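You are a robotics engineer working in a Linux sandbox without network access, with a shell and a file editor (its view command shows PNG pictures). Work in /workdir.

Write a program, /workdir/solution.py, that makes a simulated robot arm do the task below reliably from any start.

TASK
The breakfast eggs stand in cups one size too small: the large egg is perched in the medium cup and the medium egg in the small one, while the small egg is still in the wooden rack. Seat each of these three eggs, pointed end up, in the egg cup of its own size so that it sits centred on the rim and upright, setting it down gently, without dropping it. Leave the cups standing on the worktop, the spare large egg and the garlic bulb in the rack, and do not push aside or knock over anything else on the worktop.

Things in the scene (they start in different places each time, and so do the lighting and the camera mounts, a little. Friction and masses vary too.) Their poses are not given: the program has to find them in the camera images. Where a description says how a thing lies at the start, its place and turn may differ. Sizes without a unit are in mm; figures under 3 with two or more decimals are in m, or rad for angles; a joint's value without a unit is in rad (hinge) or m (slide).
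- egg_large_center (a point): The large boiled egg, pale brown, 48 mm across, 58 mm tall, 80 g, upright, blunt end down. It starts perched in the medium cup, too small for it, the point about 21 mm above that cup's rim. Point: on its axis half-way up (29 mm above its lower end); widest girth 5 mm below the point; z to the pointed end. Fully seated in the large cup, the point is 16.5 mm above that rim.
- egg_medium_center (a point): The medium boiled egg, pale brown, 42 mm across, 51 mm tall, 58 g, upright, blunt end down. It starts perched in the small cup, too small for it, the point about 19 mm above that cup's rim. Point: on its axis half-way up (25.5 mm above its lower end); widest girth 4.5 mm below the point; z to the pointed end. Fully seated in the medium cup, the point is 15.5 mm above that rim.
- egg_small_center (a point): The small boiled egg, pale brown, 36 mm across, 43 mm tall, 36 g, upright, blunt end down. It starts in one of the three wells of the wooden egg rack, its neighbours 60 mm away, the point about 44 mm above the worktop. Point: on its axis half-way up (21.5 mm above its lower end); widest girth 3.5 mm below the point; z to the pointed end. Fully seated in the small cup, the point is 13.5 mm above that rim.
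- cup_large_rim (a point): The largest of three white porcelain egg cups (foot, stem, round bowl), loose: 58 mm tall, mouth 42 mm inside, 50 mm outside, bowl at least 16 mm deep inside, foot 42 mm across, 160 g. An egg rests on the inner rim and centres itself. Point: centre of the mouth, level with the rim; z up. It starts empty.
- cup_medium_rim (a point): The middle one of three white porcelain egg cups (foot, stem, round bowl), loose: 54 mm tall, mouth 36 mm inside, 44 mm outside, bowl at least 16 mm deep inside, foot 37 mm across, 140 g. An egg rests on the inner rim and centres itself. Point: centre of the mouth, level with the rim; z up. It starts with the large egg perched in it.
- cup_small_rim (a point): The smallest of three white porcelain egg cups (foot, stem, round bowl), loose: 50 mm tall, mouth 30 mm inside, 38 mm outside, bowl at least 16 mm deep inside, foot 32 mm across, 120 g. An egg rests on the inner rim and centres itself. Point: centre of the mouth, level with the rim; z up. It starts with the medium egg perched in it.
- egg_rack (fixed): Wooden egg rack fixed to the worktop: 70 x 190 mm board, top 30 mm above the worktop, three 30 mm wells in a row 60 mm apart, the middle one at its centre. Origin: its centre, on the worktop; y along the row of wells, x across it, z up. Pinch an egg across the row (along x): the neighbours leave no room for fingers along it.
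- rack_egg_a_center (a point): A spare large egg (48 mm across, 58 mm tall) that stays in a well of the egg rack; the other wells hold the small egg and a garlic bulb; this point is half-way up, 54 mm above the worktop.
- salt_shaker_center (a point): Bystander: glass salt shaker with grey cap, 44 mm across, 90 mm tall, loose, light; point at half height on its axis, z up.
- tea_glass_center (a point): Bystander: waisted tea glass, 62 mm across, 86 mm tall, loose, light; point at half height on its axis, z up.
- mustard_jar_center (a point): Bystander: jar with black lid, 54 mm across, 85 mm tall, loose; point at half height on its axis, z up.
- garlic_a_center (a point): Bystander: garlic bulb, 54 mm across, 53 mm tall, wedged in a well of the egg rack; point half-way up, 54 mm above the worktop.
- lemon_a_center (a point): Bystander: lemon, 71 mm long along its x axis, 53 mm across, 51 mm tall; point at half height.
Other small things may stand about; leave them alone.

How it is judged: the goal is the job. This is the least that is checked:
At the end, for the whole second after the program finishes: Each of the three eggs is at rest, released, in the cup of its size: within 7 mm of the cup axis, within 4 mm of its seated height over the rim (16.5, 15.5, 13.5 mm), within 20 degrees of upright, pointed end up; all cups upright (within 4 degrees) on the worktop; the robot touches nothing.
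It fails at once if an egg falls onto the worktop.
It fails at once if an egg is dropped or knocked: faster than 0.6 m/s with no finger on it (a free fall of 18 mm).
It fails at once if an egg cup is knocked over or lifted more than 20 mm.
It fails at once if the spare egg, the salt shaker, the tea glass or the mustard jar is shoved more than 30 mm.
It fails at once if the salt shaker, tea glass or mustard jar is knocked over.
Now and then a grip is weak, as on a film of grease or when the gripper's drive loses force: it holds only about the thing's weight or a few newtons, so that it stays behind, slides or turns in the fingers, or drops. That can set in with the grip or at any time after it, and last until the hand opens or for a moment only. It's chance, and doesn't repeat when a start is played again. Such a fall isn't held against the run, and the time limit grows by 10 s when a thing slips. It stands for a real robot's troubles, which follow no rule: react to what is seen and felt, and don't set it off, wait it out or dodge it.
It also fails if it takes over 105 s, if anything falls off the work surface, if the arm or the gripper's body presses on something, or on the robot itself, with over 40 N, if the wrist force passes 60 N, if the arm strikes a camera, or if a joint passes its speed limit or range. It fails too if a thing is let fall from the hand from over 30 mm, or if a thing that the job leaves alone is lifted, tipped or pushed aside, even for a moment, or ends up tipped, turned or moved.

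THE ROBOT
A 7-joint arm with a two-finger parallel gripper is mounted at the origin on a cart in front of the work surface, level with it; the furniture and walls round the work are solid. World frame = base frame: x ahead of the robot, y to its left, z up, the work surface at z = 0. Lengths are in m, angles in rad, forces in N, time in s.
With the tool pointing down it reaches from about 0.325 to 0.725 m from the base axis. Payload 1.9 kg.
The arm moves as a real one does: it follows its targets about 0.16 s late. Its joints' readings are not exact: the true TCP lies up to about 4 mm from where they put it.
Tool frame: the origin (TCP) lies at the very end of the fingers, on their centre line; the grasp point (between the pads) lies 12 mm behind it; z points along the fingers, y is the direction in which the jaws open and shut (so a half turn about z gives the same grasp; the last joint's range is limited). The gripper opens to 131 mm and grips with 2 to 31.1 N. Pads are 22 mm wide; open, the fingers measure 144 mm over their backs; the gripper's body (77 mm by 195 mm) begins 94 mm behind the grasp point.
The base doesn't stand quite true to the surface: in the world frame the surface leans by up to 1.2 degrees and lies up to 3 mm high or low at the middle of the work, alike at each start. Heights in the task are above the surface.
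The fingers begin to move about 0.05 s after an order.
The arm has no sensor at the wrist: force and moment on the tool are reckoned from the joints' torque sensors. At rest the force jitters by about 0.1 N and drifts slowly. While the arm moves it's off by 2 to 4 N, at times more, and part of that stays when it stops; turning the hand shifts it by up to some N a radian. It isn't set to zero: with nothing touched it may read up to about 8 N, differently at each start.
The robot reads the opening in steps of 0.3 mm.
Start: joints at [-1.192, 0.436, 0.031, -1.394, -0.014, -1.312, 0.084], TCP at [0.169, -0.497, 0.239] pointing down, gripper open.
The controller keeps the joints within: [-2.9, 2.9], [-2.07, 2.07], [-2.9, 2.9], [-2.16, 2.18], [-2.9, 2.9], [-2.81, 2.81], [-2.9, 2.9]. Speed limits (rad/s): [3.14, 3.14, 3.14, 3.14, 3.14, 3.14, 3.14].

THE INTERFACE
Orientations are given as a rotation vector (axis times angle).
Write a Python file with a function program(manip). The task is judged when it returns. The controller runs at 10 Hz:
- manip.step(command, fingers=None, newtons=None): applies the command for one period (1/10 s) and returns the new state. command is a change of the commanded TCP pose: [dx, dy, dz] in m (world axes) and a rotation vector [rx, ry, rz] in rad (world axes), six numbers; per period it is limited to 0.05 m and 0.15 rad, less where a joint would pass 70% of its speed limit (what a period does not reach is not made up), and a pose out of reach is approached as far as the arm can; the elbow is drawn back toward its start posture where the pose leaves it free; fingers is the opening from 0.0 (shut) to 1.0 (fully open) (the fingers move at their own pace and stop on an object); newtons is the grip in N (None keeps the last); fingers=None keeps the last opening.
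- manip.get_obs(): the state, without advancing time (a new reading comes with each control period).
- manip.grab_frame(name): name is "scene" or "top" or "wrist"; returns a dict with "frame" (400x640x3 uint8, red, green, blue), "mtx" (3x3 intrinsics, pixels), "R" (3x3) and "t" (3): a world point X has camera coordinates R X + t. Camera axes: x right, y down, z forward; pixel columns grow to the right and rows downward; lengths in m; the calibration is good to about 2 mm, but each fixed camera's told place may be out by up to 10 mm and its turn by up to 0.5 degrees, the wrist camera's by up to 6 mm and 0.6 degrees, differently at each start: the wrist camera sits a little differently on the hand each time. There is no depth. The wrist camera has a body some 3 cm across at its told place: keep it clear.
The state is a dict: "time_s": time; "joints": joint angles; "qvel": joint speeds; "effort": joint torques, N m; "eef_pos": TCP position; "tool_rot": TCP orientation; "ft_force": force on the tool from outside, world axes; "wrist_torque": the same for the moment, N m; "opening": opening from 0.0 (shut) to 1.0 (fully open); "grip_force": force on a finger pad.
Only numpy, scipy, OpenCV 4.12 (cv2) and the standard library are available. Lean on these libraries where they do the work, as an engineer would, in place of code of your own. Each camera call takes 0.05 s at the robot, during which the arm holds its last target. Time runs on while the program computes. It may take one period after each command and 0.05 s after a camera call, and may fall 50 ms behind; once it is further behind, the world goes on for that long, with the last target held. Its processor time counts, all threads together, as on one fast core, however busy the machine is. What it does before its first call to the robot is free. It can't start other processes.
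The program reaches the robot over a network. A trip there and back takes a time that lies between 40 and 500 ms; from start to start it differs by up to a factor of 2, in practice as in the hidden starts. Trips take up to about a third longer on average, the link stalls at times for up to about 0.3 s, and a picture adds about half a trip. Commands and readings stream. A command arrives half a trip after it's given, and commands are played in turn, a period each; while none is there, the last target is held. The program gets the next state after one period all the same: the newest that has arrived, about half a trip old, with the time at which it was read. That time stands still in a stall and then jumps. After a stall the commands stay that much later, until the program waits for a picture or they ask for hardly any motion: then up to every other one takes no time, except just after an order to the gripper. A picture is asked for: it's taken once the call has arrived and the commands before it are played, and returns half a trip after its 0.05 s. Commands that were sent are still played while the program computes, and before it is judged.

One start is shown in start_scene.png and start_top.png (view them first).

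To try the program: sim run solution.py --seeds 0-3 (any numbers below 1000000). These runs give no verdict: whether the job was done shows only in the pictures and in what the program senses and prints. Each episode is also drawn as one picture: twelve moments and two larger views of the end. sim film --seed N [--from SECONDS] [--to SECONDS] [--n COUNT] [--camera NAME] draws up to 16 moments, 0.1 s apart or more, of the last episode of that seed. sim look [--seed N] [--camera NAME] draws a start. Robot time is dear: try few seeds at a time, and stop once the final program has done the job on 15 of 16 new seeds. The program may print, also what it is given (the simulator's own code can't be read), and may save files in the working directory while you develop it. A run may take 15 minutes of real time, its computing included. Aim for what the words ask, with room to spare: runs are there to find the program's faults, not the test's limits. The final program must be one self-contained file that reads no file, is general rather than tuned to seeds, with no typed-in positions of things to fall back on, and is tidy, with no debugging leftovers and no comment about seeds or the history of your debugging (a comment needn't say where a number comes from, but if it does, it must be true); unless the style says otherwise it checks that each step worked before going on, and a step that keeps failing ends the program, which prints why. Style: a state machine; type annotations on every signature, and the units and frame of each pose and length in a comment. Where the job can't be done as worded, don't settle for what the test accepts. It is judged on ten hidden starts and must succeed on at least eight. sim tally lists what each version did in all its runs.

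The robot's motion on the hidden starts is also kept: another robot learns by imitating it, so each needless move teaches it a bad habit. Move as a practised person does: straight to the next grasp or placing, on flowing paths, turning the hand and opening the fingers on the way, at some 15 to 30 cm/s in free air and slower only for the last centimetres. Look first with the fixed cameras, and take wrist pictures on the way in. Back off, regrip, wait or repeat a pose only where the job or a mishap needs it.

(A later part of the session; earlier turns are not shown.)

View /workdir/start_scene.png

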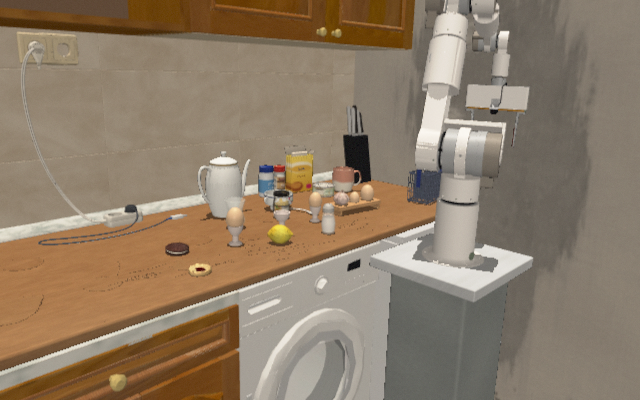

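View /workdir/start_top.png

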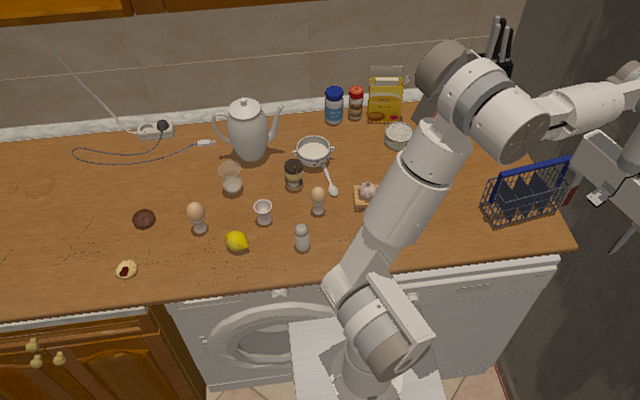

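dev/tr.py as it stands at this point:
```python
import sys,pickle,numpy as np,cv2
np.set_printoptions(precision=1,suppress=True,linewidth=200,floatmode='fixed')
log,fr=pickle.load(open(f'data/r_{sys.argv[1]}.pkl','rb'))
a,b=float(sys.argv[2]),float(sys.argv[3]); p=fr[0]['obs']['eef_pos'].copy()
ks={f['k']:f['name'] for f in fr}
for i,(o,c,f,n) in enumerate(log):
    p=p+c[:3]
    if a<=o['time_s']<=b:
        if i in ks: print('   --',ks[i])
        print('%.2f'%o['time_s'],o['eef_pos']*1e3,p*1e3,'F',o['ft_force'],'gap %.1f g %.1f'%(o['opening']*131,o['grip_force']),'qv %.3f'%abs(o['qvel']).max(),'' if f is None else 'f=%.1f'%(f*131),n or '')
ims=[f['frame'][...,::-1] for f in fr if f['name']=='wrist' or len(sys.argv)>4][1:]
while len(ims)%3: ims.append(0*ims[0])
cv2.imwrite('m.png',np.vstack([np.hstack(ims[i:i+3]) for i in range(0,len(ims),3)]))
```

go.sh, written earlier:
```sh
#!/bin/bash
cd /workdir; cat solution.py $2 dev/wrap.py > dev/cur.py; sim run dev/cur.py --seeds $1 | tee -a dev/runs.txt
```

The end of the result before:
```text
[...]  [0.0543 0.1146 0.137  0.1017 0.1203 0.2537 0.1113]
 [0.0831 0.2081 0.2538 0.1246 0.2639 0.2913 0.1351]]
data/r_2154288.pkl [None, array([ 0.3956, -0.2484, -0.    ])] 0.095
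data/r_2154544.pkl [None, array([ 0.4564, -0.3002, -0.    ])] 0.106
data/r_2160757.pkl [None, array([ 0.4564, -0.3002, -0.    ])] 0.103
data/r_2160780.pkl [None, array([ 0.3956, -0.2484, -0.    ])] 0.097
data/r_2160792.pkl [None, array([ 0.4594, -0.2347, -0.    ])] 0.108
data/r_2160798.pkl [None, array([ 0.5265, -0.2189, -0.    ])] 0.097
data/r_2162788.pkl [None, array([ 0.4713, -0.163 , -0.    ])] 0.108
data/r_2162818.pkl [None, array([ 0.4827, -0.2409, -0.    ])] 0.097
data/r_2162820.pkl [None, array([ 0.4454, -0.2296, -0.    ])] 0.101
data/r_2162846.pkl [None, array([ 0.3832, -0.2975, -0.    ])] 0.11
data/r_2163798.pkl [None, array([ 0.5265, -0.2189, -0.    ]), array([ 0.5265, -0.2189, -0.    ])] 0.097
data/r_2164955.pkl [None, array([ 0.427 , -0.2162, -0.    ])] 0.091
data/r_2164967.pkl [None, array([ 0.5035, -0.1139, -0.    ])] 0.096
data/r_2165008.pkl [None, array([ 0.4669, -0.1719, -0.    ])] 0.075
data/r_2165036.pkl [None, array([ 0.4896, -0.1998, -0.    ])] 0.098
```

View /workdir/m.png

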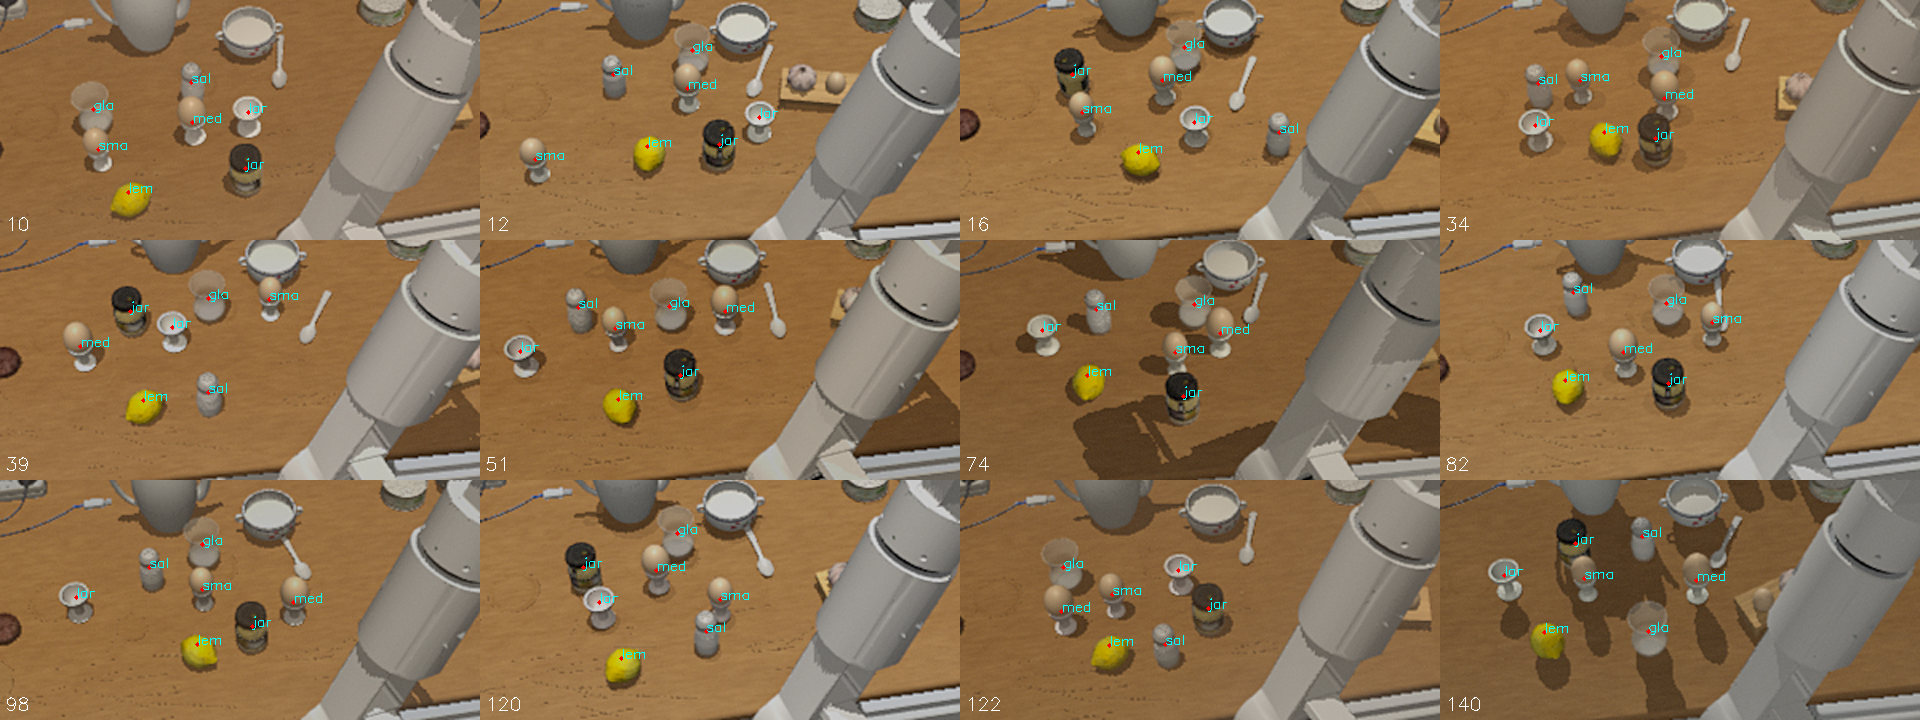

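```bash
cd /workdir && dev/go.sh 34 dev/dbg.py; dev/go.sh 39 dev/dbg.py
```

```text
seed 34: ran (26.98 s, 0.27 s of it while the program computed)
  peaks (forces smoothed over 0.04 s; joint_speed as a share of its limit): {'wrist_N': 8.08, 'joint_speed': 0.42}
  printed:
      0.8 s:   choose_stance [ 0.4711  0.1107  0.0639 -0.3272  0.    ] room 0.049
      4.1 s:   find_egg medium EggPose(centre=array([0.4819, 0.1202, 0.0688]), axis=array([0.0033, 0.0042, 1.    ])) d=[ 0.0108  0.0095 -0.0011]
      5.5 s:   choose_stance [0.4607 0.3358 0.0636 0.0655 0.    ] room 0.038
      7.4 s:   find_held_egg EggPose(centre=array([-0.0007, -0.0002, -0.0048]), axis=array([-0.0073,  0.0079, -0.9999]))
              cup moved [-0.0079  0.0023  0.0005]
      8.6 s:   set_down State.RELEASE [ 0.0005 -0.0008  0.0027]
      9.2 s:   find_held_egg EggPose(centre=array([-0.0002,  0.0007, -0.0075]), axis=array([ 0.0026,  0.0188, -0.9998]))
      9.2 s: the large egg sits in its cup, 1.5 mm off its axis, leaning 1 degrees
      9.2 s:   choose_stance [0.5365 0.2596 0.058  0.8509 0.    ] room 0.023
     11.0 s:   find_egg small EggPose(centre=array([0.537 , 0.2607, 0.0638]), axis=array([ 0.0217, -0.0182,  0.9996])) d=[ 0.0004  0.0011 -0.0002]
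     12.3 s:   choose_stance [0.4819 0.1202 0.0569 0.72   0.    ] room 0.020
     13.9 s:   find_held_egg EggPose(centre=array([-0.0007, -0.0001, -0.0045]), axis=array([-0.0196,  0.0189, -0.9996]))
              cup moved [-0.0002  0.      0.0004]
     15.2 s:   set_down State.RELEASE [ 0.0003 -0.0008  0.0011]
     16.2 s:   find_held_egg EggPose(centre=array([-0.0016,  0.0006, -0.0059]), axis=array([-0.0206,  0.0129, -0.9997]))
     16.2 s: the medium egg sits in its cup, 1.0 mm off its axis, leaning 1 degrees
     16.2 s:   choose_stance [ 0.4403 -0.2248  0.0309  1.3544  0.    ] room 0.036
     18.5 s:   find_egg well EggPose(centre=array([ 0.4384, -0.2255,  0.0373]), axis=array([-0.019 , -0.0113,  0.9998])) d=[-0.0018 -0.0007  0.0004]
     19.9 s:   choose_stance [0.537  0.2607 0.0522 1.0926 0.    ] room 0.031
     22.9 s:   find_held_egg EggPose(centre=array([-0.0009, -0.0002, -0.006 ]), axis=array([-0.0349,  0.0107, -0.9993]))
              cup moved [0.0001 0.0003 0.0001]
     24.2 s:   set_down State.RELEASE [ 0.0003 -0.0006  0.001 ]
     24.8 s:   find_held_egg EggPose(centre=array([-0.0023, -0.0001, -0.0068]), axis=array([-0.0378, -0.0014, -0.9993]))
     24.8 s: the small egg sits in its cup, 1.2 mm off its axis, leaning 2 degrees
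     25.5 s: all three eggs are seated
    WEAK []
    LOG /workdir/data/r_2177731.pkl
seed 34 drawn, picture: /workdir/pics/film_19_34.png
1 run
seed 39: ran (29.08 s, 0.38 s of it while the program computed)
  peaks (forces smoothed over 0.04 s; joint_speed as a share of its limit): {'wrist_N': 1.62, 'joint_speed': 0.2}
  printed:
      1.0 s:   choose_stance [0.4883 0.3741 0.0639 0.0655 0.    ] room 0.044
      5.3 s:   find_egg medium EggPose(centre=array([0.4871, 0.3789, 0.0692]), axis=array([ 0.0123, -0.0108,  0.9999])) d=[-0.0012  0.0048 -0.0007]
      6.7 s:   choose_stance [0.5139 0.2249 0.0636 0.0655 0.    ] room 0.021
      8.4 s:   find_held_egg EggPose(centre=array([ 0.    , -0.    , -0.0058]), axis=array([ 0.0252,  0.0136, -0.9996]))
              cup moved [-0.001  -0.0002  0.0009]
      9.7 s:   set_down State.RELEASE [ 0.0002 -0.0003  0.0008]
     10.3 s:   find_held_egg EggPose(centre=array([-0.0001,  0.0005, -0.0054]), axis=array([ 0.0146,  0.0045, -0.9999]))
     10.3 s: the large egg sits in its cup, 0.5 mm off its axis, leaning 1 degrees
     10.3 s:   choose_stance [0.5538 0.0497 0.0569 0.0655 0.    ] room 0.042
     12.1 s:   find_egg small EggPose(centre=array([0.5589, 0.0505, 0.0623]), axis=array([ 0.0214, -0.0066,  0.9997])) d=[ 0.0051  0.0008 -0.0005]
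     13.4 s:   choose_stance [0.4871 0.3789 0.0578 0.0655 0.    ] room 0.046
     15.8 s:   find_held_egg EggPose(centre=array([-0.0009, -0.0001, -0.0046]), axis=array([-0.0043,  0.0048, -1.    ]))
              cup moved [-0.0003  0.0008  0.0001]
     17.1 s:   set_down State.RELEASE [ 0.0004 -0.0005  0.0009]
     17.7 s:   find_held_egg EggPose(centre=array([-0.0006,  0.0006, -0.0051]), axis=array([ 0.0019,  0.0092, -1.    ]))
     17.7 s: the medium egg sits in its cup, 0.7 mm off its axis, leaning 1 degrees
     17.7 s:   choose_stance [ 0.3897 -0.2134  0.0296 -1.3534  0.    ] room 0.028
     21.1 s:   find_egg well EggPose(centre=array([ 0.3859, -0.2121,  0.0368]), axis=array([-0.0197,  0.0139,  0.9997])) d=[-0.0037  0.0013  0.0012]
     22.5 s:   choose_stance [ 0.5589  0.0505  0.0506 -0.568   0.    ] room 0.044
     24.8 s:   find_held_egg EggPose(centre=array([ 0.0005, -0.0002, -0.0081]), axis=array([-0.0247,  0.017 , -0.9996]))
              cup moved [-0.0009  0.001   0.0002]
     26.1 s:   set_down State.RELEASE [ 0.0001 -0.0003  0.0009]
     26.9 s:   find_held_egg EggPose(centre=array([ 0.0008,  0.0005, -0.0094]), axis=array([-0.0021, -0.0023, -1.    ]))
     26.9 s: the small egg sits in its cup, 0.9 mm off its axis, leaning 0 degrees
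     27.6 s: all three eggs are seated
    WEAK []
    LOG /workdir/data/r_2178450.pkl
seed 39 drawn, picture: /workdir/pics/film_20_39.png
1 run
```

View /workdir/pics/film_19_34.png

```bash
cd /workdir && python3 dev/tr.py 2177731 0 10
```

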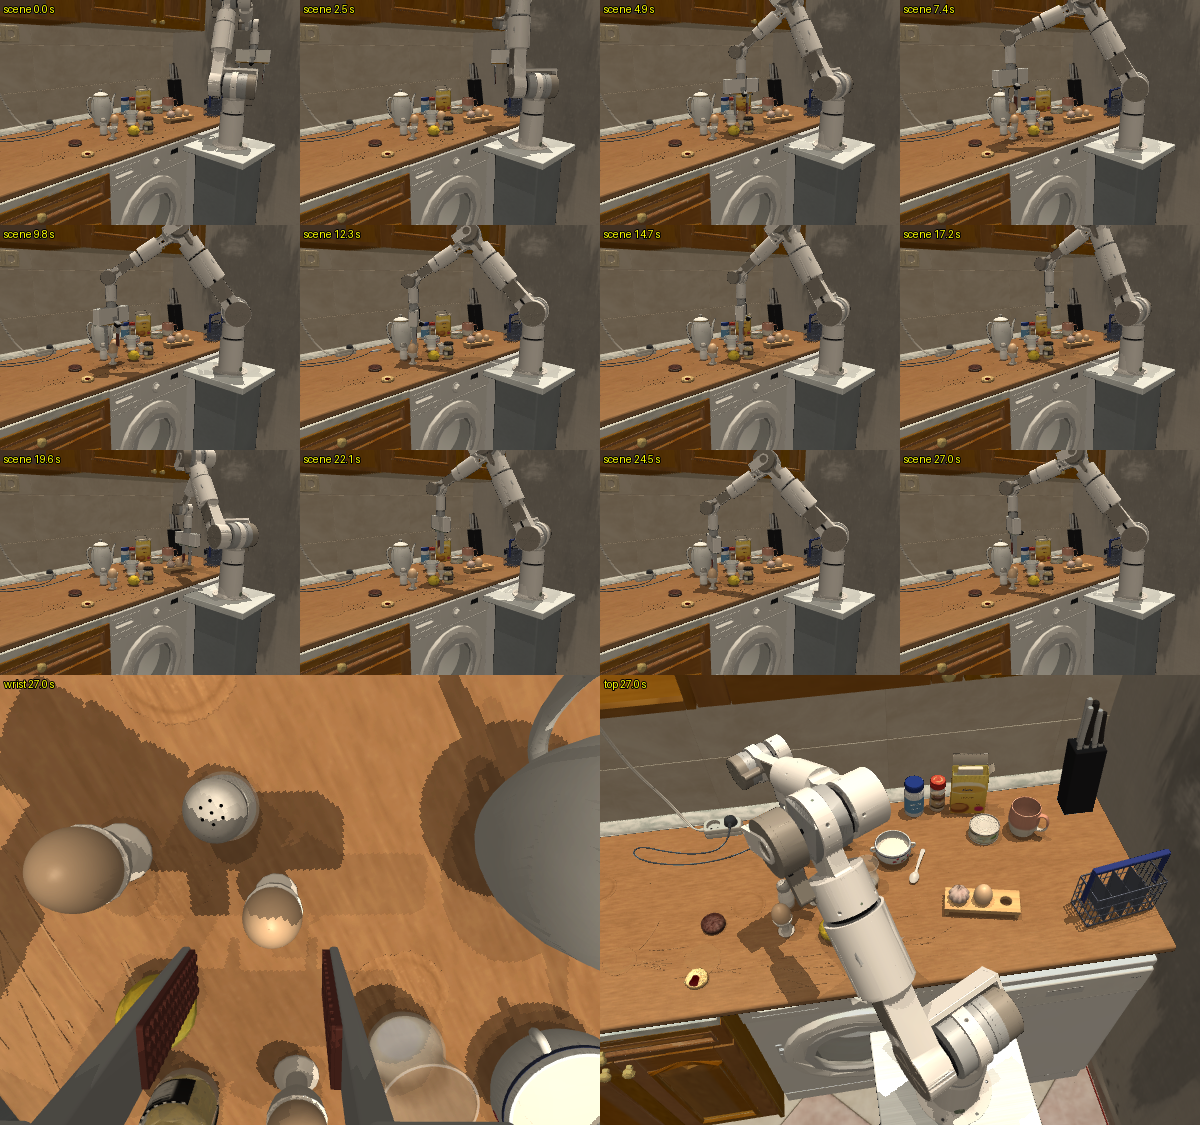

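```text
0.02 [ 168.5 -494.4  236.3] [ 168.5 -495.7  237.8] F [-4.4  1.3  3.8] gap 130.9 g 0.0 qv 0.001  
   -- wrist
0.93 [ 168.5 -497.0  238.6] [ 169.4 -493.7  237.8] F [-3.6  2.3  2.7] gap 130.9 g 0.0 qv 0.002  
1.03 [ 168.5 -497.1  238.7] [ 173.3 -485.9  237.8] F [-3.5  2.3  2.9] gap 130.9 g 0.0 qv 0.001  
1.13 [ 168.5 -497.2  238.7] [ 181.1 -470.3  237.8] F [-3.8  2.2  3.0] gap 130.9 g 0.0 qv 0.016  
1.23 [ 168.5 -496.1  238.8] [ 191.8 -448.9  237.7] F [-3.6  1.9  3.8] gap 130.9 g 0.0 qv 0.061  
1.33 [ 172.2 -488.2  238.4] [ 203.4 -425.5  237.6] F [-5.1  1.7  3.5] gap 130.9 g 0.0 qv 0.290  
1.43 [ 179.8 -474.6  238.8] [ 215.0 -402.2  237.4] F [-4.9  1.7  3.2] gap 130.9 g 0.0 qv 0.398  
1.53 [ 189.1 -455.8  239.1] [ 226.7 -378.8  237.1] F [-3.5  0.7  2.9] gap 130.9 g 0.0 qv 0.501  
1.63 [ 200.9 -433.6  239.7] [ 238.3 -355.4  236.6] F [-4.1  1.2  3.5] gap 130.9 g 0.0 qv 0.511  
1.73 [ 211.6 -412.4  239.8] [ 250.0 -332.1  235.9] F [-4.0  0.8  3.1] gap 130.9 g 0.0 qv 0.489  
1.83 [ 224.3 -387.0  239.7] [ 261.6 -308.7  235.0] F [-4.3  1.6  2.8] gap 130.9 g 0.0 qv 0.451  
1.93 [ 236.0 -363.6  239.4] [ 273.3 -285.3  233.8] F [-3.8  0.7  3.2] gap 130.9 g 0.0 qv 0.462  
2.03 [ 247.7 -340.2  238.9] [ 284.9 -262.0  232.3] F [-4.8  2.7  3.3] gap 130.9 g 0.0 qv 0.471  
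2.13 [ 259.3 -316.8  238.1] [ 296.5 -238.6  230.5] F [-5.3  1.6  2.5] gap 130.9 g 0.0 qv 0.482  
2.23 [ 270.9 -293.5  237.1] [ 308.2 -215.2  228.3] F [-3.2  1.6  3.9] gap 130.9 g 0.0 qv 0.492  
2.33 [ 282.6 -270.2  235.7] [ 319.8 -191.9  225.7] F [-3.5  1.1  3.3] gap 130.9 g 0.0 qv 0.499  
2.43 [ 294.2 -246.8  234.1] [ 331.5 -168.5  222.7] F [-3.6  1.5  3.5] gap 130.9 g 0.0 qv 0.506 f=64.0 
2.53 [ 305.8 -223.5  232.0] [ 343.1 -145.1  219.3] F [-3.7  1.6  3.5] gap 130.9 g 0.0 qv 0.510  
2.63 [ 317.4 -200.2  229.6] [ 354.8 -121.8  215.3] F [-4.4  1.8  2.8] gap 122.2 g 0.0 qv 0.513  
2.73 [ 329.1 -176.9  226.7] [366.4 -98.4 210.8] F [-3.0  2.0  2.8] gap 102.5 g 0.0 qv 0.515  
2.83 [ 340.7 -153.5  223.5] [378.0 -75.0 205.8] F [-3.6  1.6  3.3] gap 81.2 g 0.0 qv 0.514  
2.93 [ 352.5 -130.3  220.2] [389.7 -51.6 200.1] F [-4.1  0.9  4.1] gap 66.6 g 0.0 qv 0.514  
3.03 [ 364.0 -106.9  215.9] [401.3 -28.3 193.9] F [-4.9  1.3  2.7] gap 64.4 g 0.0 qv 0.510  
3.13 [375.5 -83.6 210.8] [413.0  -4.9 186.9] F [-5.6  2.0  3.5] gap 64.1 g 0.0 qv 0.506  
3.23 [386.6 -60.2 205.0] [424.6  18.5 179.3] F [-4.1  1.0  3.1] gap 64.1 g 0.0 qv 0.499  
3.33 [398.3 -36.9 198.9] [436.3  41.8 171.0] F [-4.6  1.5  3.5] gap 64.1 g 0.0 qv 0.491  
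3.43 [409.9 -13.6 192.2] [447.9  65.2 161.9] F [-3.9  1.5  4.3] gap 64.1 g 0.0 qv 0.484  
3.53 [421.6   9.7 184.7] [458.6  86.6 152.9] F [-4.1  1.2  3.5] gap 64.1 g 0.0 qv 0.473  
3.63 [433.2  33.1 176.5] [466.3 102.2 145.9] F [-4.3  1.9  3.8] gap 64.1 g 0.0 qv 0.463  
3.73 [444.8  56.4 167.5] [470.2 110.0 142.2] F [-4.8  0.5  2.9] gap 64.1 g 0.0 qv 0.444  
3.83 [455.3  78.3 158.4] [471.2 111.9 141.3] F [-2.8  2.3  2.6] gap 64.1 g 0.0 qv 0.391  
   -- wrist
4.24 [470.9 109.8 143.0] [474.0 114.4 133.5] F [-4.0  1.3  3.8] gap 64.1 g 0.0 qv 0.014  
4.34 [471.2 109.8 142.8] [479.2 119.0 116.8] F [-4.5  1.4  3.6] gap 64.1 g 0.0 qv 0.005  
4.44 [471.9 110.0 142.2] [482.0 121.5  98.6] F [-4.8  0.9  3.6] gap 64.1 g 0.0 qv 0.074  
4.54 [474.6 112.2 136.0] [482.0 121.5  83.1] F [-4.1  1.4  3.8] gap 64.1 g 0.0 qv 0.234  
4.64 [478.5 116.3 121.5] [482.0 121.5  72.1] F [-4.0  1.5  3.7] gap 64.1 g 0.0 qv 0.356  
4.74 [481.7 119.5 104.1] [482.0 121.5  65.7] F [-3.3  1.2  4.2] gap 64.1 g 0.0 qv 0.378  
4.84 [481.9 120.2  87.8] [482.0 121.5  62.9] F [-3.9  1.3  2.3] gap 64.1 g 0.0 qv 0.331  
4.94 [481.8 120.3  75.6] [482.0 121.5  62.2] F [-3.3  2.1  3.6] gap 64.1 g 0.0 qv 0.237  
5.04 [482.0 120.0  68.3] [482.0 121.5  62.1] F [-4.4  1.2  4.7] gap 64.1 g 0.0 qv 0.139  
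5.14 [482.1 120.0  64.9] [482.0 121.5  62.1] F [-3.6  2.1  3.7] gap 64.1 g 0.0 qv 0.106 f=42.0 12.0
   -- top
5.62 [481.9 119.7  63.2] [482.0 121.5  63.9] F [-3.7  0.9  4.5] gap 47.2 g 12.0 qv 0.004  
5.72 [481.9 119.7  63.2] [482.0 121.5  73.6] F [-3.7  0.8  4.7] gap 47.2 g 12.0 qv 0.002  
5.83 [481.9 119.7  63.2] [482.0 121.5  91.2] F [-3.9  0.7  4.3] gap 47.2 g 12.0 qv 0.035  
5.92 [481.4 119.9  64.0] [481.8 123.4 112.2] F [-3.8  0.7  2.1] gap 47.2 g 12.0 qv 0.130  
6.03 [480.7 119.9  71.7] [481.0 131.4 129.8] F [-3.8  1.8  1.0] gap 47.2 g 12.0 qv 0.294  
6.12 [481.7 120.0  87.6] [479.4 147.4 139.4] F [-4.1  1.1  1.4] gap 47.2 g 12.0 qv 0.436  
6.22 [482.1 121.6 107.1] [477.2 169.4 141.3] F [-3.6  0.8  1.2] gap 47.2 g 12.0 qv 0.475  
6.33 [482.2 127.8 125.4] [474.9 193.3 141.3] F [-3.5 -0.1  2.9] gap 47.2 g 12.0 qv 0.388  
6.42 [481.2 141.0 137.2] [472.5 217.3 141.3] F [-4.2  0.7  2.9] gap 47.2 g 12.0 qv 0.286  
6.53 [478.5 162.2 141.5] [470.2 241.3 141.3] F [-4.5  1.3  2.7] gap 47.2 g 12.0 qv 0.360  
6.62 [476.1 185.4 142.8] [467.8 265.2 141.3] F [-3.4  0.8  2.6] gap 47.2 g 12.0 qv 0.370  
6.72 [473.4 209.2 142.8] [465.5 289.2 141.3] F [-3.7  0.5  2.5] gap 47.2 g 12.0 qv 0.369  
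6.83 [471.0 233.1 142.7] [463.3 311.2 141.3] F [-4.0  1.8  2.5] gap 47.2 g 12.0 qv 0.359  
6.92 [468.5 257.0 142.6] [461.8 327.1 141.3] F [-3.4  1.6  1.9] gap 47.2 g 12.0 qv 0.350  
7.03 [466.1 280.9 142.4] [461.0 335.1 141.3] F [-3.5  2.2  1.8] gap 47.2 g 12.0 qv 0.333  
7.12 [463.6 303.4 142.2] [460.8 337.1 141.3] F [-3.6  0.6  2.9] gap 47.2 g 12.0 qv 0.308  
   -- wrist
7.53 [461.1 334.6 142.2] [458.9 337.7 135.7] F [-3.8  2.0  3.1] gap 47.2 g 12.0 qv 0.014  
7.63 [461.1 334.8 142.3] [455.5 338.7 123.0] F [-3.9  2.0  3.2] gap 47.2 g 12.0 qv 0.005  
7.73 [461.2 335.0 142.0] [453.6 339.3 107.6] F [-4.0  2.0  3.1] gap 47.2 g 12.0 qv 0.086  
7.83 [460.4 336.1 137.5] [453.6 339.3  92.8] F [-3.3  1.8  3.2] gap 47.2 g 12.0 qv 0.226  
7.93 [456.4 337.2 126.1] [453.6 339.3  80.4] F [-4.4  2.3  3.3] gap 47.2 g 12.0 qv 0.306  
8.03 [454.2 337.9 112.3] [453.6 339.3  71.2] F [-3.4  1.1  2.5] gap 47.2 g 12.0 qv 0.335  
8.13 [453.4 337.9  97.5] [453.6 339.3  65.2] F [-3.4  1.3  2.7] gap 47.2 g 12.0 qv 0.312  
8.23 [453.1 337.8  84.4] [453.6 339.3  62.0] F [-4.0  2.1  2.2] gap 47.2 g 12.0 qv 0.256  
8.32 [453.2 337.7  75.3] [453.6 339.3  60.6] F [-3.9  2.7  1.6] gap 47.2 g 12.0 qv 0.193  
8.43 [453.4 337.7  68.0] [453.6 339.3  60.2] F [-4.1  1.2  3.2] gap 47.2 g 12.0 qv 0.117  
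8.53 [453.8 337.5  64.2] [453.6 339.3  60.2] F [-3.2  1.7  2.9] gap 47.2 g 12.0 qv 0.072  
8.63 [454.1 337.2  63.6] [453.6 339.3  60.2] F [-4.9  0.9  7.7] gap 47.2 g 12.0 qv 0.059  
8.73 [454.2 337.2  63.4] [453.6 339.3  61.4] F [-5.2  0.8 10.3] gap 47.2 g 12.0 qv 0.056 f=64.0 
8.83 [454.2 337.3  63.4] [453.6 339.3  61.4] F [-5.4  0.6 10.6] gap 47.2 g 12.0 qv 0.053  
8.93 [453.7 338.0  61.4] [453.6 339.3  61.4] F [-4.0  1.8  3.0] gap 55.9 g 0.0 qv 0.054  
   -- wrist
9.35 [453.6 337.8  62.3] [453.6 339.3  63.3] F [-4.2  2.6  3.6] gap 64.1 g 0.0 qv 0.007  
9.45 [453.7 337.7  62.3] [453.6 339.3  73.0] F [-3.9  2.4  3.6] gap 64.1 g 0.0 qv 0.001  
9.55 [453.6 337.6  62.4] [453.6 339.3  90.8] F [-3.7  2.0  3.8] gap 64.1 g 0.0 qv 0.023  
9.65 [452.9 337.2  63.7] [454.6 338.3 111.9] F [-3.0  1.8  3.6] gap 64.1 g 0.0 qv 0.129  
9.75 [452.7 337.1  72.2] [458.6 334.6 129.7] F [-3.8  0.7  1.8] gap 64.1 g 0.0 qv 0.283  
9.85 [453.6 337.5  89.0] [466.5 327.1 139.4] F [-4.4  1.4  2.8] gap 64.1 g 0.0 qv 0.409  
9.95 [454.8 337.2 109.0] [477.3 316.9 141.3] F [-4.1  2.6  2.8] gap 64.1 g 0.0 qv 0.434
```

```bash
cd /workdir && cat > dev/inj.sh <<'E'
#!/bin/bash
cd /workdir; (cat dev/dbg.py; sed "s/@G@/$2/;s/@N@/$3/" dev/drop.py) > dev/x.py; dev/go.sh $1 dev/x.py
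E
chmod +x dev/inj.sh; dev/inj.sh 120 1 11; dev/inj.sh 71 2 5
```

```text
seed 120: ran (30.03 s, 0.23 s of it while the program computed)
  peaks (forces smoothed over 0.04 s; joint_speed as a share of its limit): {'wrist_N': 6.4, 'joint_speed': 0.36}
  printed:
      0.7 s:   choose_stance [ 0.5163  0.1699  0.0639 -0.3272  0.    ] room 0.046
      4.3 s:   find_egg medium EggPose(centre=array([0.5235, 0.1834, 0.0679]), axis=array([0.0105, 0.0131, 0.9999])) d=[ 0.0072  0.0134 -0.002 ]
      5.7 s:   choose_stance [ 0.4724  0.2833  0.0636 -0.0654  0.    ] room 0.039
    INJECT 6.675
      7.1 s: the large egg has slipped from the fingers
      7.2 s:   choose_stance [ 0.4724  0.2833  0.0636 -0.0654  0.    ] room 0.039
      8.0 s:   find_egg large EggPose(centre=array([0.4676, 0.2848, 0.0688]), axis=array([-0.3894,  0.1814,  0.903 ])) d=[-0.0048  0.0015 -0.0008]
      8.0 s:   choose_stance [ 0.4663  0.2855  0.0633 -0.436   0.    ] room 0.031
      9.0 s:   find_egg large EggPose(centre=array([0.4677, 0.285 , 0.0694]), axis=array([-0.3699,  0.1662,  0.9141])) d=[ 0.0001  0.0002 -0.0002]
     10.2 s:   choose_stance [ 0.4687  0.2835  0.0653 -0.0433 -0.4441] room 0.023
     11.6 s:   find_held_egg EggPose(centre=array([ 0.0011, -0.0002, -0.0035]), axis=array([-0.4514,  0.0049, -0.8923]))
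              cup moved [-0.0066  0.0013 -0.0019]
     12.9 s:   set_down State.RELEASE [ 0.0008 -0.0007  0.0023]
     13.6 s:   find_held_egg EggPose(centre=array([ 0.0012, -0.0001, -0.0067]), axis=array([-0.4095,  0.014 , -0.9122]))
     13.6 s: the large egg sits in its cup, 1.5 mm off its axis, leaning 1 degrees
     13.6 s:   choose_stance [ 0.4451  0.0848  0.0583 -0.0433  0.    ] room 0.028
     15.3 s:   find_egg small EggPose(centre=array([0.4457, 0.0827, 0.0644]), axis=array([ 0.016 , -0.008 ,  0.9998])) d=[ 0.0007 -0.0021  0.    ]
     16.7 s:   choose_stance [ 0.5235  0.1834  0.0584 -0.0433  0.    ] room 0.034
     18.1 s:   find_held_egg EggPose(centre=array([-0.001 , -0.0002, -0.0038]), axis=array([-0.0248,  0.0162, -0.9996]))
              cup moved [ 0.0004  0.0007 -0.0002]
     19.5 s:   set_down State.RELEASE [ 0.0003 -0.0007  0.001 ]
     20.1 s:   find_held_egg EggPose(centre=array([-0.0025,  0.0009, -0.0043]), axis=array([-0.0285,  0.0082, -0.9996]))
     20.1 s: the medium egg sits in its cup, 1.9 mm off its axis, leaning 2 degrees
     20.1 s:   choose_stance [ 0.4694 -0.1863  0.0294 -1.4063  0.    ] room 0.031
     22.5 s:   find_egg well EggPose(centre=array([ 0.4687, -0.1875,  0.0356]), axis=array([-0.0107, -0.0245,  0.9996])) d=[-0.0006 -0.0012  0.0002]
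     23.8 s:   choose_stance [ 0.4457  0.0827  0.0516 -0.3591  0.    ] room 0.038
     25.9 s:   find_held_egg EggPose(centre=array([-0.0007, -0.0003, -0.0077]), axis=array([-0.0361,  0.0114, -0.9993]))
              cup moved [-0.0012  0.0014  0.0001]
     27.2 s:   set_down State.RELEASE [ 0.0001 -0.001   0.001 ]
     27.9 s:   find_held_egg EggPose(centre=array([-0.0005,  0.0009, -0.0089]), axis=array([-0.0306, -0.0211, -0.9993]))
     27.9 s: the small egg sits in its cup, 1.7 mm off its axis, leaning 2 degrees
     28.6 s: all three eggs are seated
    WEAK []
    LOG /workdir/data/r_2179495.pkl
seed 120 drawn, picture: /workdir/pics/film_21_120.png
1 run
seed 71: ran (28.11 s, 0.19 s of it while the program computed)
  peaks (forces smoothed over 0.04 s; joint_speed as a share of its limit): {'wrist_N': 9.93, 'joint_speed': 0.19}
  printed:
      0.9 s:   choose_stance [ 0.4454  0.0803  0.0639 -0.4581  0.    ] room 0.040
      4.2 s:   find_egg medium EggPose(centre=array([0.4583, 0.0835, 0.0691]), axis=array([-0.0113,  0.0186,  0.9998])) d=[ 0.0128  0.0032 -0.0007]
      5.6 s:   choose_stance [0.3991 0.3799 0.0636 0.1964 0.    ] room 0.021
      7.9 s:   find_held_egg EggPose(centre=array([-0.0005, -0.0001, -0.0053]), axis=array([ 0.0086,  0.0052, -0.9999]))
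              cup moved [-0.0057  0.0015  0.0004]
      9.1 s:   set_down State.RELEASE [ 0.0004 -0.0004  0.0033]
      9.9 s:   find_held_egg EggPose(centre=array([ 0.0005, -0.    , -0.0076]), axis=array([ 0.0035,  0.0349, -0.9994]))
      9.9 s: the large egg sits in its cup, 1.2 mm off its axis, leaning 2 degrees
      9.9 s:   choose_stance [0.4166 0.1773 0.0582 0.1964 0.    ] room 0.042
     11.8 s:   find_egg small EggPose(centre=array([0.4163, 0.1783, 0.0646]), axis=array([-0.0072,  0.0053,  1.    ])) d=[-0.0004  0.001   0.0003]
     13.2 s:   choose_stance [0.4583 0.0835 0.0576 0.1964 0.    ] room 0.046
    INJECT 13.1667
     14.7 s:   find_held_egg EggPose(centre=array([ 0.0002, -0.0002, -0.0051]), axis=array([-0.0099,  0.0221, -0.9997]))
              cup moved [-0.0003  0.0001  0.0001]
     16.0 s:   set_down State.RELEASE [-0.     -0.0005  0.0009]
     16.8 s:   find_held_egg EggPose(centre=array([ 0.0003,  0.0002, -0.0066]), axis=array([-0.0002,  0.0019, -1.    ]))
     16.8 s: the medium egg sits in its cup, 0.8 mm off its axis, leaning 0 degrees
     16.8 s:   choose_stance [ 0.44   -0.2693  0.0299 -1.5008  0.    ] room 0.031
     19.4 s:   find_egg well EggPose(centre=array([ 0.4451, -0.2714,  0.0364]), axis=array([0.0182, 0.0116, 0.9998])) d=[ 0.005  -0.0021  0.0005]
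     20.9 s:   choose_stance [ 0.4163  0.1783  0.0534 -0.1918  0.    ] room 0.047
     23.8 s:   find_held_egg EggPose(centre=array([ 0.0002, -0.0001, -0.008 ]), axis=array([-0.0082, -0.006 , -0.9999]))
              cup moved [-0.0003  0.0006 -0.    ]
     25.1 s:   set_down State.RELEASE [-0.     -0.0004  0.001 ]
     25.9 s:   find_held_egg EggPose(centre=array([ 0.0005,  0.0006, -0.0098]), axis=array([ 0.0007,  0.0001, -1.    ]))
     25.9 s: the small egg sits in its cup, 0.9 mm off its axis, leaning 0 degrees
     26.6 s: all three eggs are seated
    WEAK []
    LOG /workdir/data/r_2180284.pkl
seed 71 drawn, picture: /workdir/pics/film_22_71.png
1 run
```

```bash
cd /workdir && cat > dev/grease.py <<'E'

# development only: grip 1 is weak (2 N) until the hand opens; at grip 3 the egg stays behind though the grip reads firm
_step=Arm.step; _S={'grips':0,'fake':None}
def _gstep(self,stance=None,gap=None,grip=None):
    if grip is not None:
        _S['grips']+=1
        if _S['grips']==1: grip=2.0; print('INJECT weak')
        if _S['grips']==3: _S['fake']=(gap,self.stance[2]); gap=gap+.008; print('INJECT grease')
    if _S['fake'] and self.stance[2]>_S['fake'][1]+.02 and 'shut' not in _S: gap=_S['fake'][0]; _S['shut']=1
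    _step(self,stance,gap,grip)
    if _S['fake']:
        if self.state['eef_pos'][2]>_S['fake'][1]+.015: _S['fake']=None
        else: _fake(self)
def _fake(self):
    if _S['fake'] and self.gap()<_S['fake'][0]+.009: self.state=dict(self.state,opening=(_S['fake'][0]+.0055)/.131,grip_force=12.)
_look=Arm.look
def _glook(self,c):
    v=_look(self,c); _fake(self); return v
Arm.step=_gstep; Arm.look=_glook
E
cat dev/dbg.py dev/grease.py > dev/x.py; dev/go.sh 98 dev/x.py; dev/inj.sh 140 3 16
```

```text
seed 98: ran (29.6 s, 0.48 s of it while the program computed)
  peaks (forces smoothed over 0.04 s; joint_speed as a share of its limit): {'wrist_N': 6.23, 'joint_speed': 0.22}
  printed:
      0.9 s:   choose_stance [ 0.4446  0.0218  0.0639 -0.589   0.    ] room 0.036
      3.9 s:   find_egg medium EggPose(centre=array([0.4508, 0.0238, 0.0686]), axis=array([-0.0132,  0.0085,  0.9999])) d=[ 0.0062  0.002  -0.0013]
    INJECT weak
      5.5 s: the grip on the large egg is weak; gripping again
      6.2 s:   choose_stance [0.52   0.3884 0.0636 0.0655 0.    ] room 0.073
      8.5 s:   find_held_egg EggPose(centre=array([-0.0004, -0.0001, -0.0061]), axis=array([ 0.0138,  0.0114, -0.9998]))
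              cup moved [-0.0043  0.0011 -0.0007]
      9.9 s:   set_down State.RELEASE [ 0.0005 -0.0003  0.002 ]
     10.5 s:   find_held_egg EggPose(centre=array([-0.    ,  0.0004, -0.0084]), axis=array([ 0.0055,  0.0171, -0.9998]))
     10.5 s: the large egg sits in its cup, 0.7 mm off its axis, leaning 1 degrees
     10.5 s:   choose_stance [0.5009 0.1754 0.0577 0.0655 0.    ] room 0.051
     12.3 s:   find_egg small EggPose(centre=array([0.5023, 0.1745, 0.0635]), axis=array([ 0.0191, -0.0108,  0.9998])) d=[ 0.0014 -0.0009 -0.0002]
    INJECT grease
     13.6 s:   choose_stance [0.4508 0.0238 0.0577 0.0655 0.    ] room 0.022
     14.2 s: the medium egg has slipped from the fingers
     14.3 s:   choose_stance [0.5023 0.1745 0.0577 0.0655 0.    ] room 0.051
     15.1 s:   find_egg small EggPose(centre=array([0.5024, 0.1744, 0.0633]), axis=array([0.0086, 0.0018, 1.    ])) d=[ 0.0002 -0.0001 -0.0003]
     16.4 s:   choose_stance [0.4508 0.0238 0.0577 0.0655 0.    ] room 0.022
     18.0 s:   find_held_egg EggPose(centre=array([-0.0011, -0.0002, -0.0047]), axis=array([-0.0161,  0.0067, -0.9998]))
              cup moved [-0.      0.0003  0.0003]
     19.2 s:   set_down State.RELEASE [-0.     -0.0003  0.001 ]
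     19.8 s:   find_held_egg EggPose(centre=array([-0.0014,  0.0002, -0.005 ]), axis=array([-0.0057, -0.0011, -1.    ]))
     19.8 s: the medium egg sits in its cup, 0.5 mm off its axis, leaning 0 degrees
     19.8 s:   choose_stance [ 0.4069 -0.1625  0.0326 -1.1809  0.    ] room 0.031
     21.8 s:   find_egg well EggPose(centre=array([ 0.4024, -0.1646,  0.0386]), axis=array([-0.0006,  0.0061,  1.    ])) d=[-0.0046 -0.0022 -0.    ]
     23.2 s:   choose_stance [ 0.5023  0.1745  0.0528 -0.2646  0.    ] room 0.050
     25.7 s:   find_held_egg EggPose(centre=array([-0.0001, -0.0002, -0.0062]), axis=array([-0.0337,  0.0207, -0.9992]))
              cup moved [-0.0007  0.0004  0.    ]
     26.9 s:   set_down State.RELEASE [ 0.0002 -0.0001  0.001 ]
     27.5 s:   find_held_egg EggPose(centre=array([-0.0003,  0.0002, -0.0065]), axis=array([-0.0027, -0.0031, -1.    ]))
     27.5 s: the small egg sits in its cup, 0.6 mm off its axis, leaning 0 degrees
     28.2 s: all three eggs are seated
    WEAK [(5.4, 2.0), (5.5, 2.0), (5.6, 2.0), (10.1, 1.2), (19.4, 1.2), (27.1, 1.2)]
    LOG /workdir/data/r_2181450.pkl
seed 98 drawn, picture: /workdir/pics/film_23_98.png
1 run
seed 140: ran (44.09 s, 0.56 s of it while the program computed)
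  peaks (forces smoothed over 0.04 s; joint_speed as a share of its limit): {'wrist_N': 6.09, 'joint_speed': 0.7}
  printed:
      0.9 s:   choose_stance [ 0.4651  0.0554  0.0639 -0.4581  0.    ] room 0.071
      4.1 s:   find_egg medium EggPose(centre=array([0.4743, 0.0502, 0.0684]), axis=array([ 0.0195, -0.0026,  0.9998])) d=[ 0.0092 -0.0052 -0.0014]
      5.4 s:   choose_stance [0.5197 0.3669 0.0636 0.0655 0.    ] room 0.061
      7.8 s:   find_held_egg EggPose(centre=array([-0.0002, -0.    , -0.0056]), axis=array([ 0.0072, -0.0014, -1.    ]))
              cup moved [-0.0009  0.0018  0.0013]
      9.1 s:   set_down State.RELEASE [ 0.     -0.0007  0.001 ]
      9.7 s:   find_held_egg EggPose(centre=array([-0.0005,  0.0009, -0.0069]), axis=array([ 0.0032, -0.0008, -1.    ]))
      9.7 s: the large egg sits in its cup, 0.8 mm off its axis, leaning 0 degrees
      9.7 s:   choose_stance [0.4977 0.236  0.0574 0.0655 0.    ] room 0.044
     11.3 s:   find_egg small EggPose(centre=array([0.4969, 0.2356, 0.0634]), axis=array([0.0084, 0.0107, 0.9999])) d=[-0.0008 -0.0004  0.    ]
     12.6 s:   choose_stance [0.4743 0.0502 0.0571 0.0655 0.    ] room 0.039
     14.3 s:   find_held_egg EggPose(centre=array([-0.0004, -0.    , -0.0058]), axis=array([ 0.0242,  0.0202, -0.9995]))
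              cup moved [0.     0.0001 0.0003]
     15.7 s:   set_down State.RELEASE [ 0.0004 -0.0007  0.0012]
     16.4 s:   find_held_egg EggPose(centre=array([-0.0009,  0.0009, -0.0073]), axis=array([-0.0083,  0.0141, -0.9999]))
     16.4 s: the medium egg sits in its cup, 0.9 mm off its axis, leaning 1 degrees
     16.4 s:   choose_stance [ 0.4231 -0.0545  0.0322 -1.2149  0.    ] room 0.030
     18.5 s:   find_egg well EggPose(centre=array([ 0.4233, -0.0534,  0.0384]), axis=array([-0.0087,  0.0013,  1.    ])) d=[0.0001 0.0011 0.0002]
     19.9 s:   choose_stance [ 0.4969  0.2356  0.0527 -0.1677  0.    ] room 0.036
    INJECT 21.1417
     21.6 s: the small egg has slipped from the fingers
     23.3 s:   find_egg small None d=None
     23.3 s:   find_egg well None d=None
     23.3 s:   find_egg None EggPose(centre=array([0.4711, 0.1352, 0.0165]), axis=array([ 0.1428,  0.9773, -0.1564])) d=[-0.001  -0.0032 -0.    ]
     23.3 s: the small egg is found at [0.471 0.135 0.017] m
     23.3 s:   choose_stance [ 0.4714  0.1372  0.0111  1.4257 -0.176 ] room 0.023
     25.4 s:   find_egg None EggPose(centre=array([0.4704, 0.1353, 0.0163]), axis=array([ 0.1903,  0.9692, -0.1564])) d=[-0.0006  0.0002 -0.0002]
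     26.9 s:   choose_stance [ 0.5014  0.2321  0.0578 -0.6687  0.88  ] room 0.016
     30.2 s:   find_held_egg EggPose(centre=array([-0.0046, -0.0001, -0.0045]), axis=array([0.9971, 0.0766, 0.0039]))
              cup moved [-0.004   0.002  -0.0001]
     32.2 s:   set_down State.RELEASE [ 0.0005 -0.0013  0.0003]
     32.9 s:   find_held_egg EggPose(centre=array([-0.0048, -0.001 , -0.0009]), axis=array([0.9866, 0.0666, 0.1488]))
     32.9 s: the small egg does not sit upright in its cup yet
     32.9 s:   choose_stance [ 0.4979  0.2334  0.0503 -0.7428 -0.    ] room 0.017
     34.7 s:   find_egg small EggPose(centre=array([0.4968, 0.2367, 0.0576]), axis=array([ 0.5755, -0.5491,  0.606 ])) d=[ 0.001   0.0014 -0.0011]
     36.1 s:   choose_stance [ 0.4976  0.2343  0.0575 -0.6119  0.8481] room 0.023
     38.0 s:   find_held_egg EggPose(centre=array([-0.0038, -0.0001, -0.0058]), axis=array([ 0.7496,  0.0171, -0.6617]))
              cup moved [-0.0002 -0.0011  0.    ]
     40.0 s:   set_down State.RELEASE [ 0.0006 -0.0012  0.0006]
     40.6 s:   find_held_egg EggPose(centre=array([-0.0034, -0.0015, -0.0035]), axis=array([ 0.7898, -0.0173, -0.6131]))
     40.6 s: the small egg sits in its cup, 3.1 mm off its axis, leaning 4 degrees
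     40.6 s:   choose_stance [ 0.4744  0.0503  0.0571 -0.481   0.    ] room 0.039
     42.5 s:   find_egg medium EggPose(centre=array([0.4742, 0.0504, 0.0631]), axis=array([ 0.0285, -0.0151,  0.9995])) d=[-0.0001  0.0001  0.0001]
     42.6 s: the medium egg sits in its cup, 0.2 mm off its axis, leaning 2 degrees
     42.6 s: all three eggs are seated
    WEAK []
    LOG /workdir/data/r_2182375.pkl
seed 140 drawn, picture: /workdir/pics/film_24_140.png
1 run
```

View /workdir/pics/film_24_140.png

```bash
cd /workdir && python3 dev/tr.py 2182375 21 44 | awk '{ if ($0 ~ /qv (1|2)\./ || $0 ~ /--/) print }'; sim tally | tail -8
```

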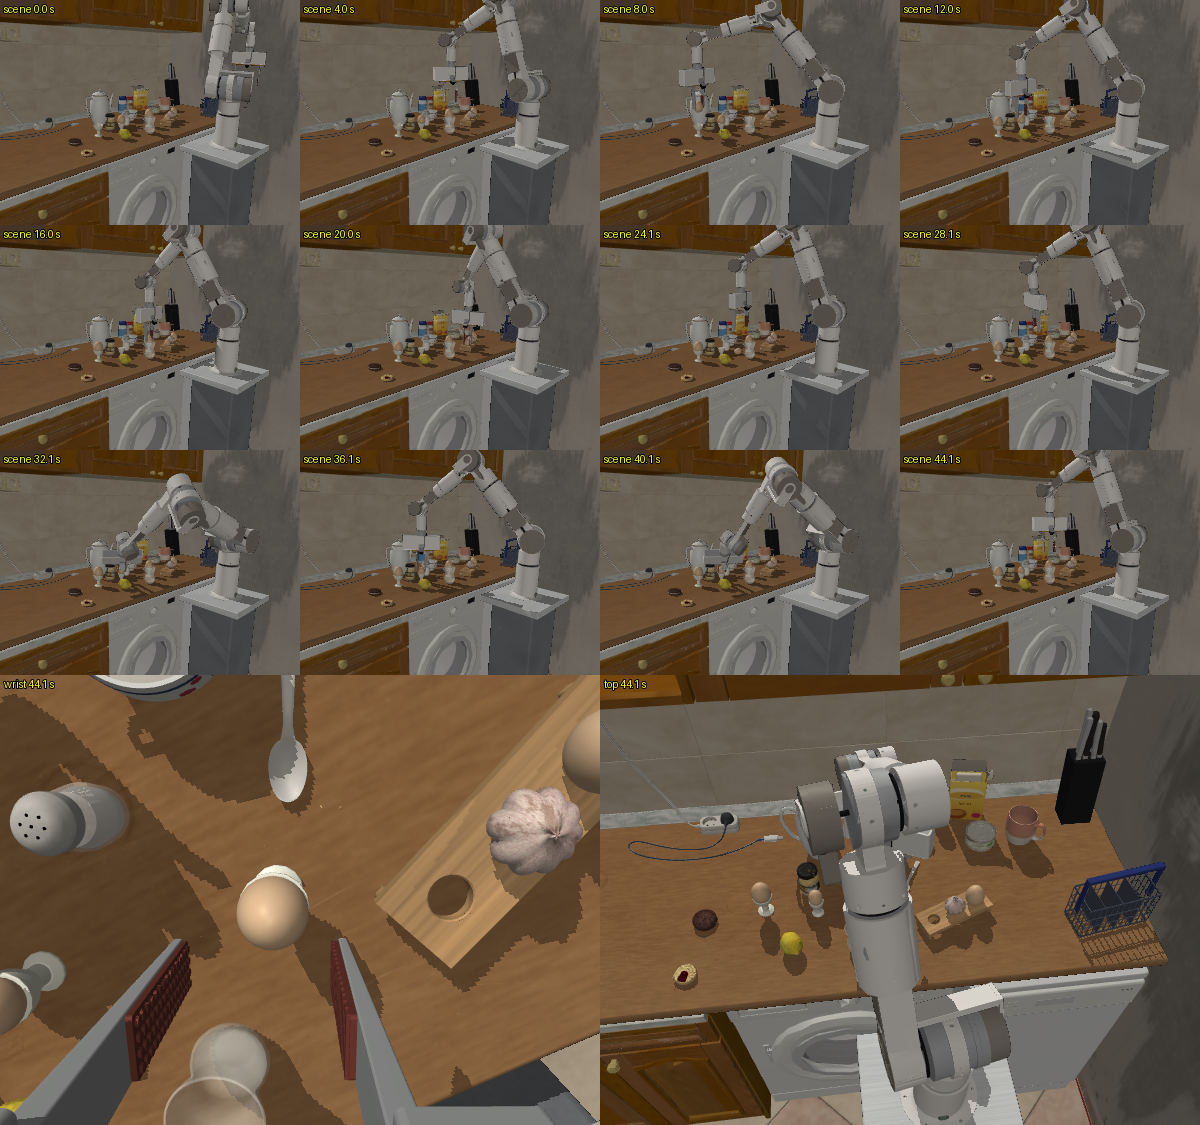

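```text
22.44 [483.7 184.0 141.9] [470.4 132.6 141.3] F [ 3.3 -4.7  0.8] gap 55.6 g 0.0 qv 1.087  
22.54 [480.0 167.7 142.2] [469.0 127.0 141.3] F [ 2.8 -4.4  0.7] gap 73.4 g 0.0 qv 1.212  
22.64 [476.0 151.3 142.5] [468.6 125.5 141.3] F [ 3.7 -4.4  1.5] gap 94.7 g 0.0 qv 1.138  
   -- wrist
   -- wrist
28.64 [455.6 187.0 143.7] [446.2 217.6 141.3] F [ 4.7 -4.7  0.1] gap 35.3 g 12.0 qv 1.057  
28.74 [453.3 194.7 143.9] [443.7 225.5 141.3] F [ 3.6 -5.1  1.2] gap 35.3 g 12.0 qv 1.275  
28.84 [450.7 202.6 143.9] [441.2 233.3 141.3] F [ 4.6 -4.3  0.2] gap 35.3 g 12.0 qv 1.566  
28.94 [448.3 210.0 143.9] [438.8 241.2 141.3] F [ 4.2 -4.0  0.5] gap 35.3 g 12.0 qv 1.887  
29.04 [445.8 217.7 144.1] [436.3 249.1 141.3] F [ 4.2 -3.4  0.3] gap 35.3 g 12.0 qv 2.104  
29.14 [443.0 225.2 143.0] [433.8 257.0 141.3] F [ 3.5 -3.7 -0.3] gap 35.3 g 12.0 qv 2.165  
29.24 [440.0 232.8 141.1] [431.4 264.9 141.3] F [ 3.4 -4.6  0.8] gap 35.3 g 12.0 qv 2.072  
29.34 [436.3 240.4 139.1] [428.9 272.8 141.3] F [ 4.0 -5.3 -0.2] gap 35.3 g 12.0 qv 1.792  
29.44 [434.0 249.1 138.7] [426.5 280.7 141.3] F [ 3.7 -4.2  0.6] gap 35.3 g 12.0 qv 1.533  
29.54 [431.7 257.9 139.0] [424.2 287.9 141.3] F [ 4.0 -4.9  1.2] gap 35.3 g 12.0 qv 1.350  
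29.64 [429.5 266.6 139.5] [422.6 293.2 141.3] F [ 3.1 -4.4  0.9] gap 35.3 g 12.0 qv 1.246  
29.74 [427.2 275.5 139.5] [421.7 295.8 141.3] F [ 3.2 -4.6  0.2] gap 35.3 g 12.0 qv 1.167  
29.84 [424.7 284.1 139.0] [421.5 296.5 141.3] F [ 2.6 -4.5  1.2] gap 35.3 g 12.0 qv 1.044  
   -- wrist
   -- wrist
34.05 [496.9 228.1 141.0] [498.0 234.7 141.3] F [ 2.5 -3.6  0.8] gap 51.9 g 0.0 qv 1.102  
34.16 [496.8 227.4 141.3] [498.0 234.6 141.3] F [ 2.0 -3.3  0.9] gap 51.9 g 0.0 qv 1.182  
34.26 [496.9 226.9 141.7] [498.0 234.6 141.3] F [ 2.8 -3.5  0.4] gap 51.9 g 0.0 qv 1.168  
34.36 [497.2 226.3 142.0] [498.0 234.6 141.3] F [ 1.2 -3.4  0.8] gap 51.9 g 0.0 qv 1.046  
   -- wrist
37.12 [486.5 241.6 140.6] [449.1 270.2 141.3] F [ 3.3 -3.9  0.4] gap 35.3 g 12.0 qv 1.087  
37.22 [476.0 248.8 142.0] [439.1 277.0 141.3] F [ 2.4 -3.3  0.4] gap 35.3 g 12.0 qv 1.266  
37.32 [465.5 256.4 142.7] [430.0 283.2 141.3] F [ 2.8 -3.9  0.4] gap 35.3 g 12.0 qv 1.330  
37.42 [455.3 263.7 142.4] [423.3 287.8 141.3] F [ 2.7 -2.8 -0.6] gap 35.3 g 12.0 qv 1.355  
37.52 [445.0 271.2 141.8] [420.0 290.1 141.3] F [ 3.0 -4.0  0.4] gap 35.3 g 12.0 qv 1.298  
37.62 [435.0 278.8 140.9] [419.2 290.6 141.3] F [ 2.7 -3.6  1.2] gap 35.3 g 12.0 qv 1.108  
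   -- wrist
   -- wrist
41.53 [495.9 215.7 131.8] [486.3 142.6 141.3] F [ 2.6 -4.1  1.8] gap 51.9 g 0.0 qv 1.081  
41.63 [493.6 196.6 138.9] [483.3 119.9 141.3] F [ 1.7 -3.0  0.8] gap 55.0 g 0.0 qv 1.479  
41.73 [490.5 173.2 140.7] [480.4  97.1 141.3] F [ 1.9 -3.1  2.0] gap 57.5 g 0.0 qv 1.865  
41.83 [487.5 149.7 141.5] [477.6  76.2 141.3] F [ 3.2 -3.3  1.1] gap 57.8 g 0.0 qv 2.100  
41.93 [483.7 126.3 141.6] [475.6  61.1 141.3] F [ 2.6 -4.1  2.0] gap 58.1 g 0.0 qv 2.174  
42.03 [480.7 104.2 142.0] [474.6  53.5 141.3] F [ 1.9 -2.6  1.0] gap 58.1 g 0.0 qv 2.097  
42.13 [478.0  82.1 142.4] [474.4  51.6 141.3] F [ 3.0 -3.9  0.5] gap 58.1 g 0.0 qv 1.729  
   -- wrist
version 6, dev/cur.py: 1 runs, on seeds 3; peak wrist force 7 N, highest fall 92 mm, largest shift of a thing to be left alone 0 mm
version 7, dev/cur.py: 4 runs, on seeds 9-12; peak wrist force 7 N, highest fall 0 mm, largest shift of a thing to be left alone 0 mm
version 8, dev/cur.py: 2 runs, on seeds 34,39; peak wrist force 8 N, highest fall 0 mm, largest shift of a thing to be left alone 0 mm
version 9, dev/cur.py: 1 runs, on seeds 120; peak wrist force 6 N, highest fall 53 mm, largest shift of a thing to be left alone 0 mm
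version 10, dev/cur.py: 1 runs, on seeds 71; peak wrist force 10 N, highest fall 0 mm, largest shift of a thing to be left alone 0 mm
version 11, dev/cur.py: 1 runs, on seeds 98; peak wrist force 6 N, highest fall 0 mm, largest shift of a thing to be left alone 0 mm
version 12, dev/cur.py: 1 runs, on seeds 140; peak wrist force 6 N, highest fall 87 mm, largest shift of a thing to be left alone 0 mm
The program as it stands hasn't run.
```

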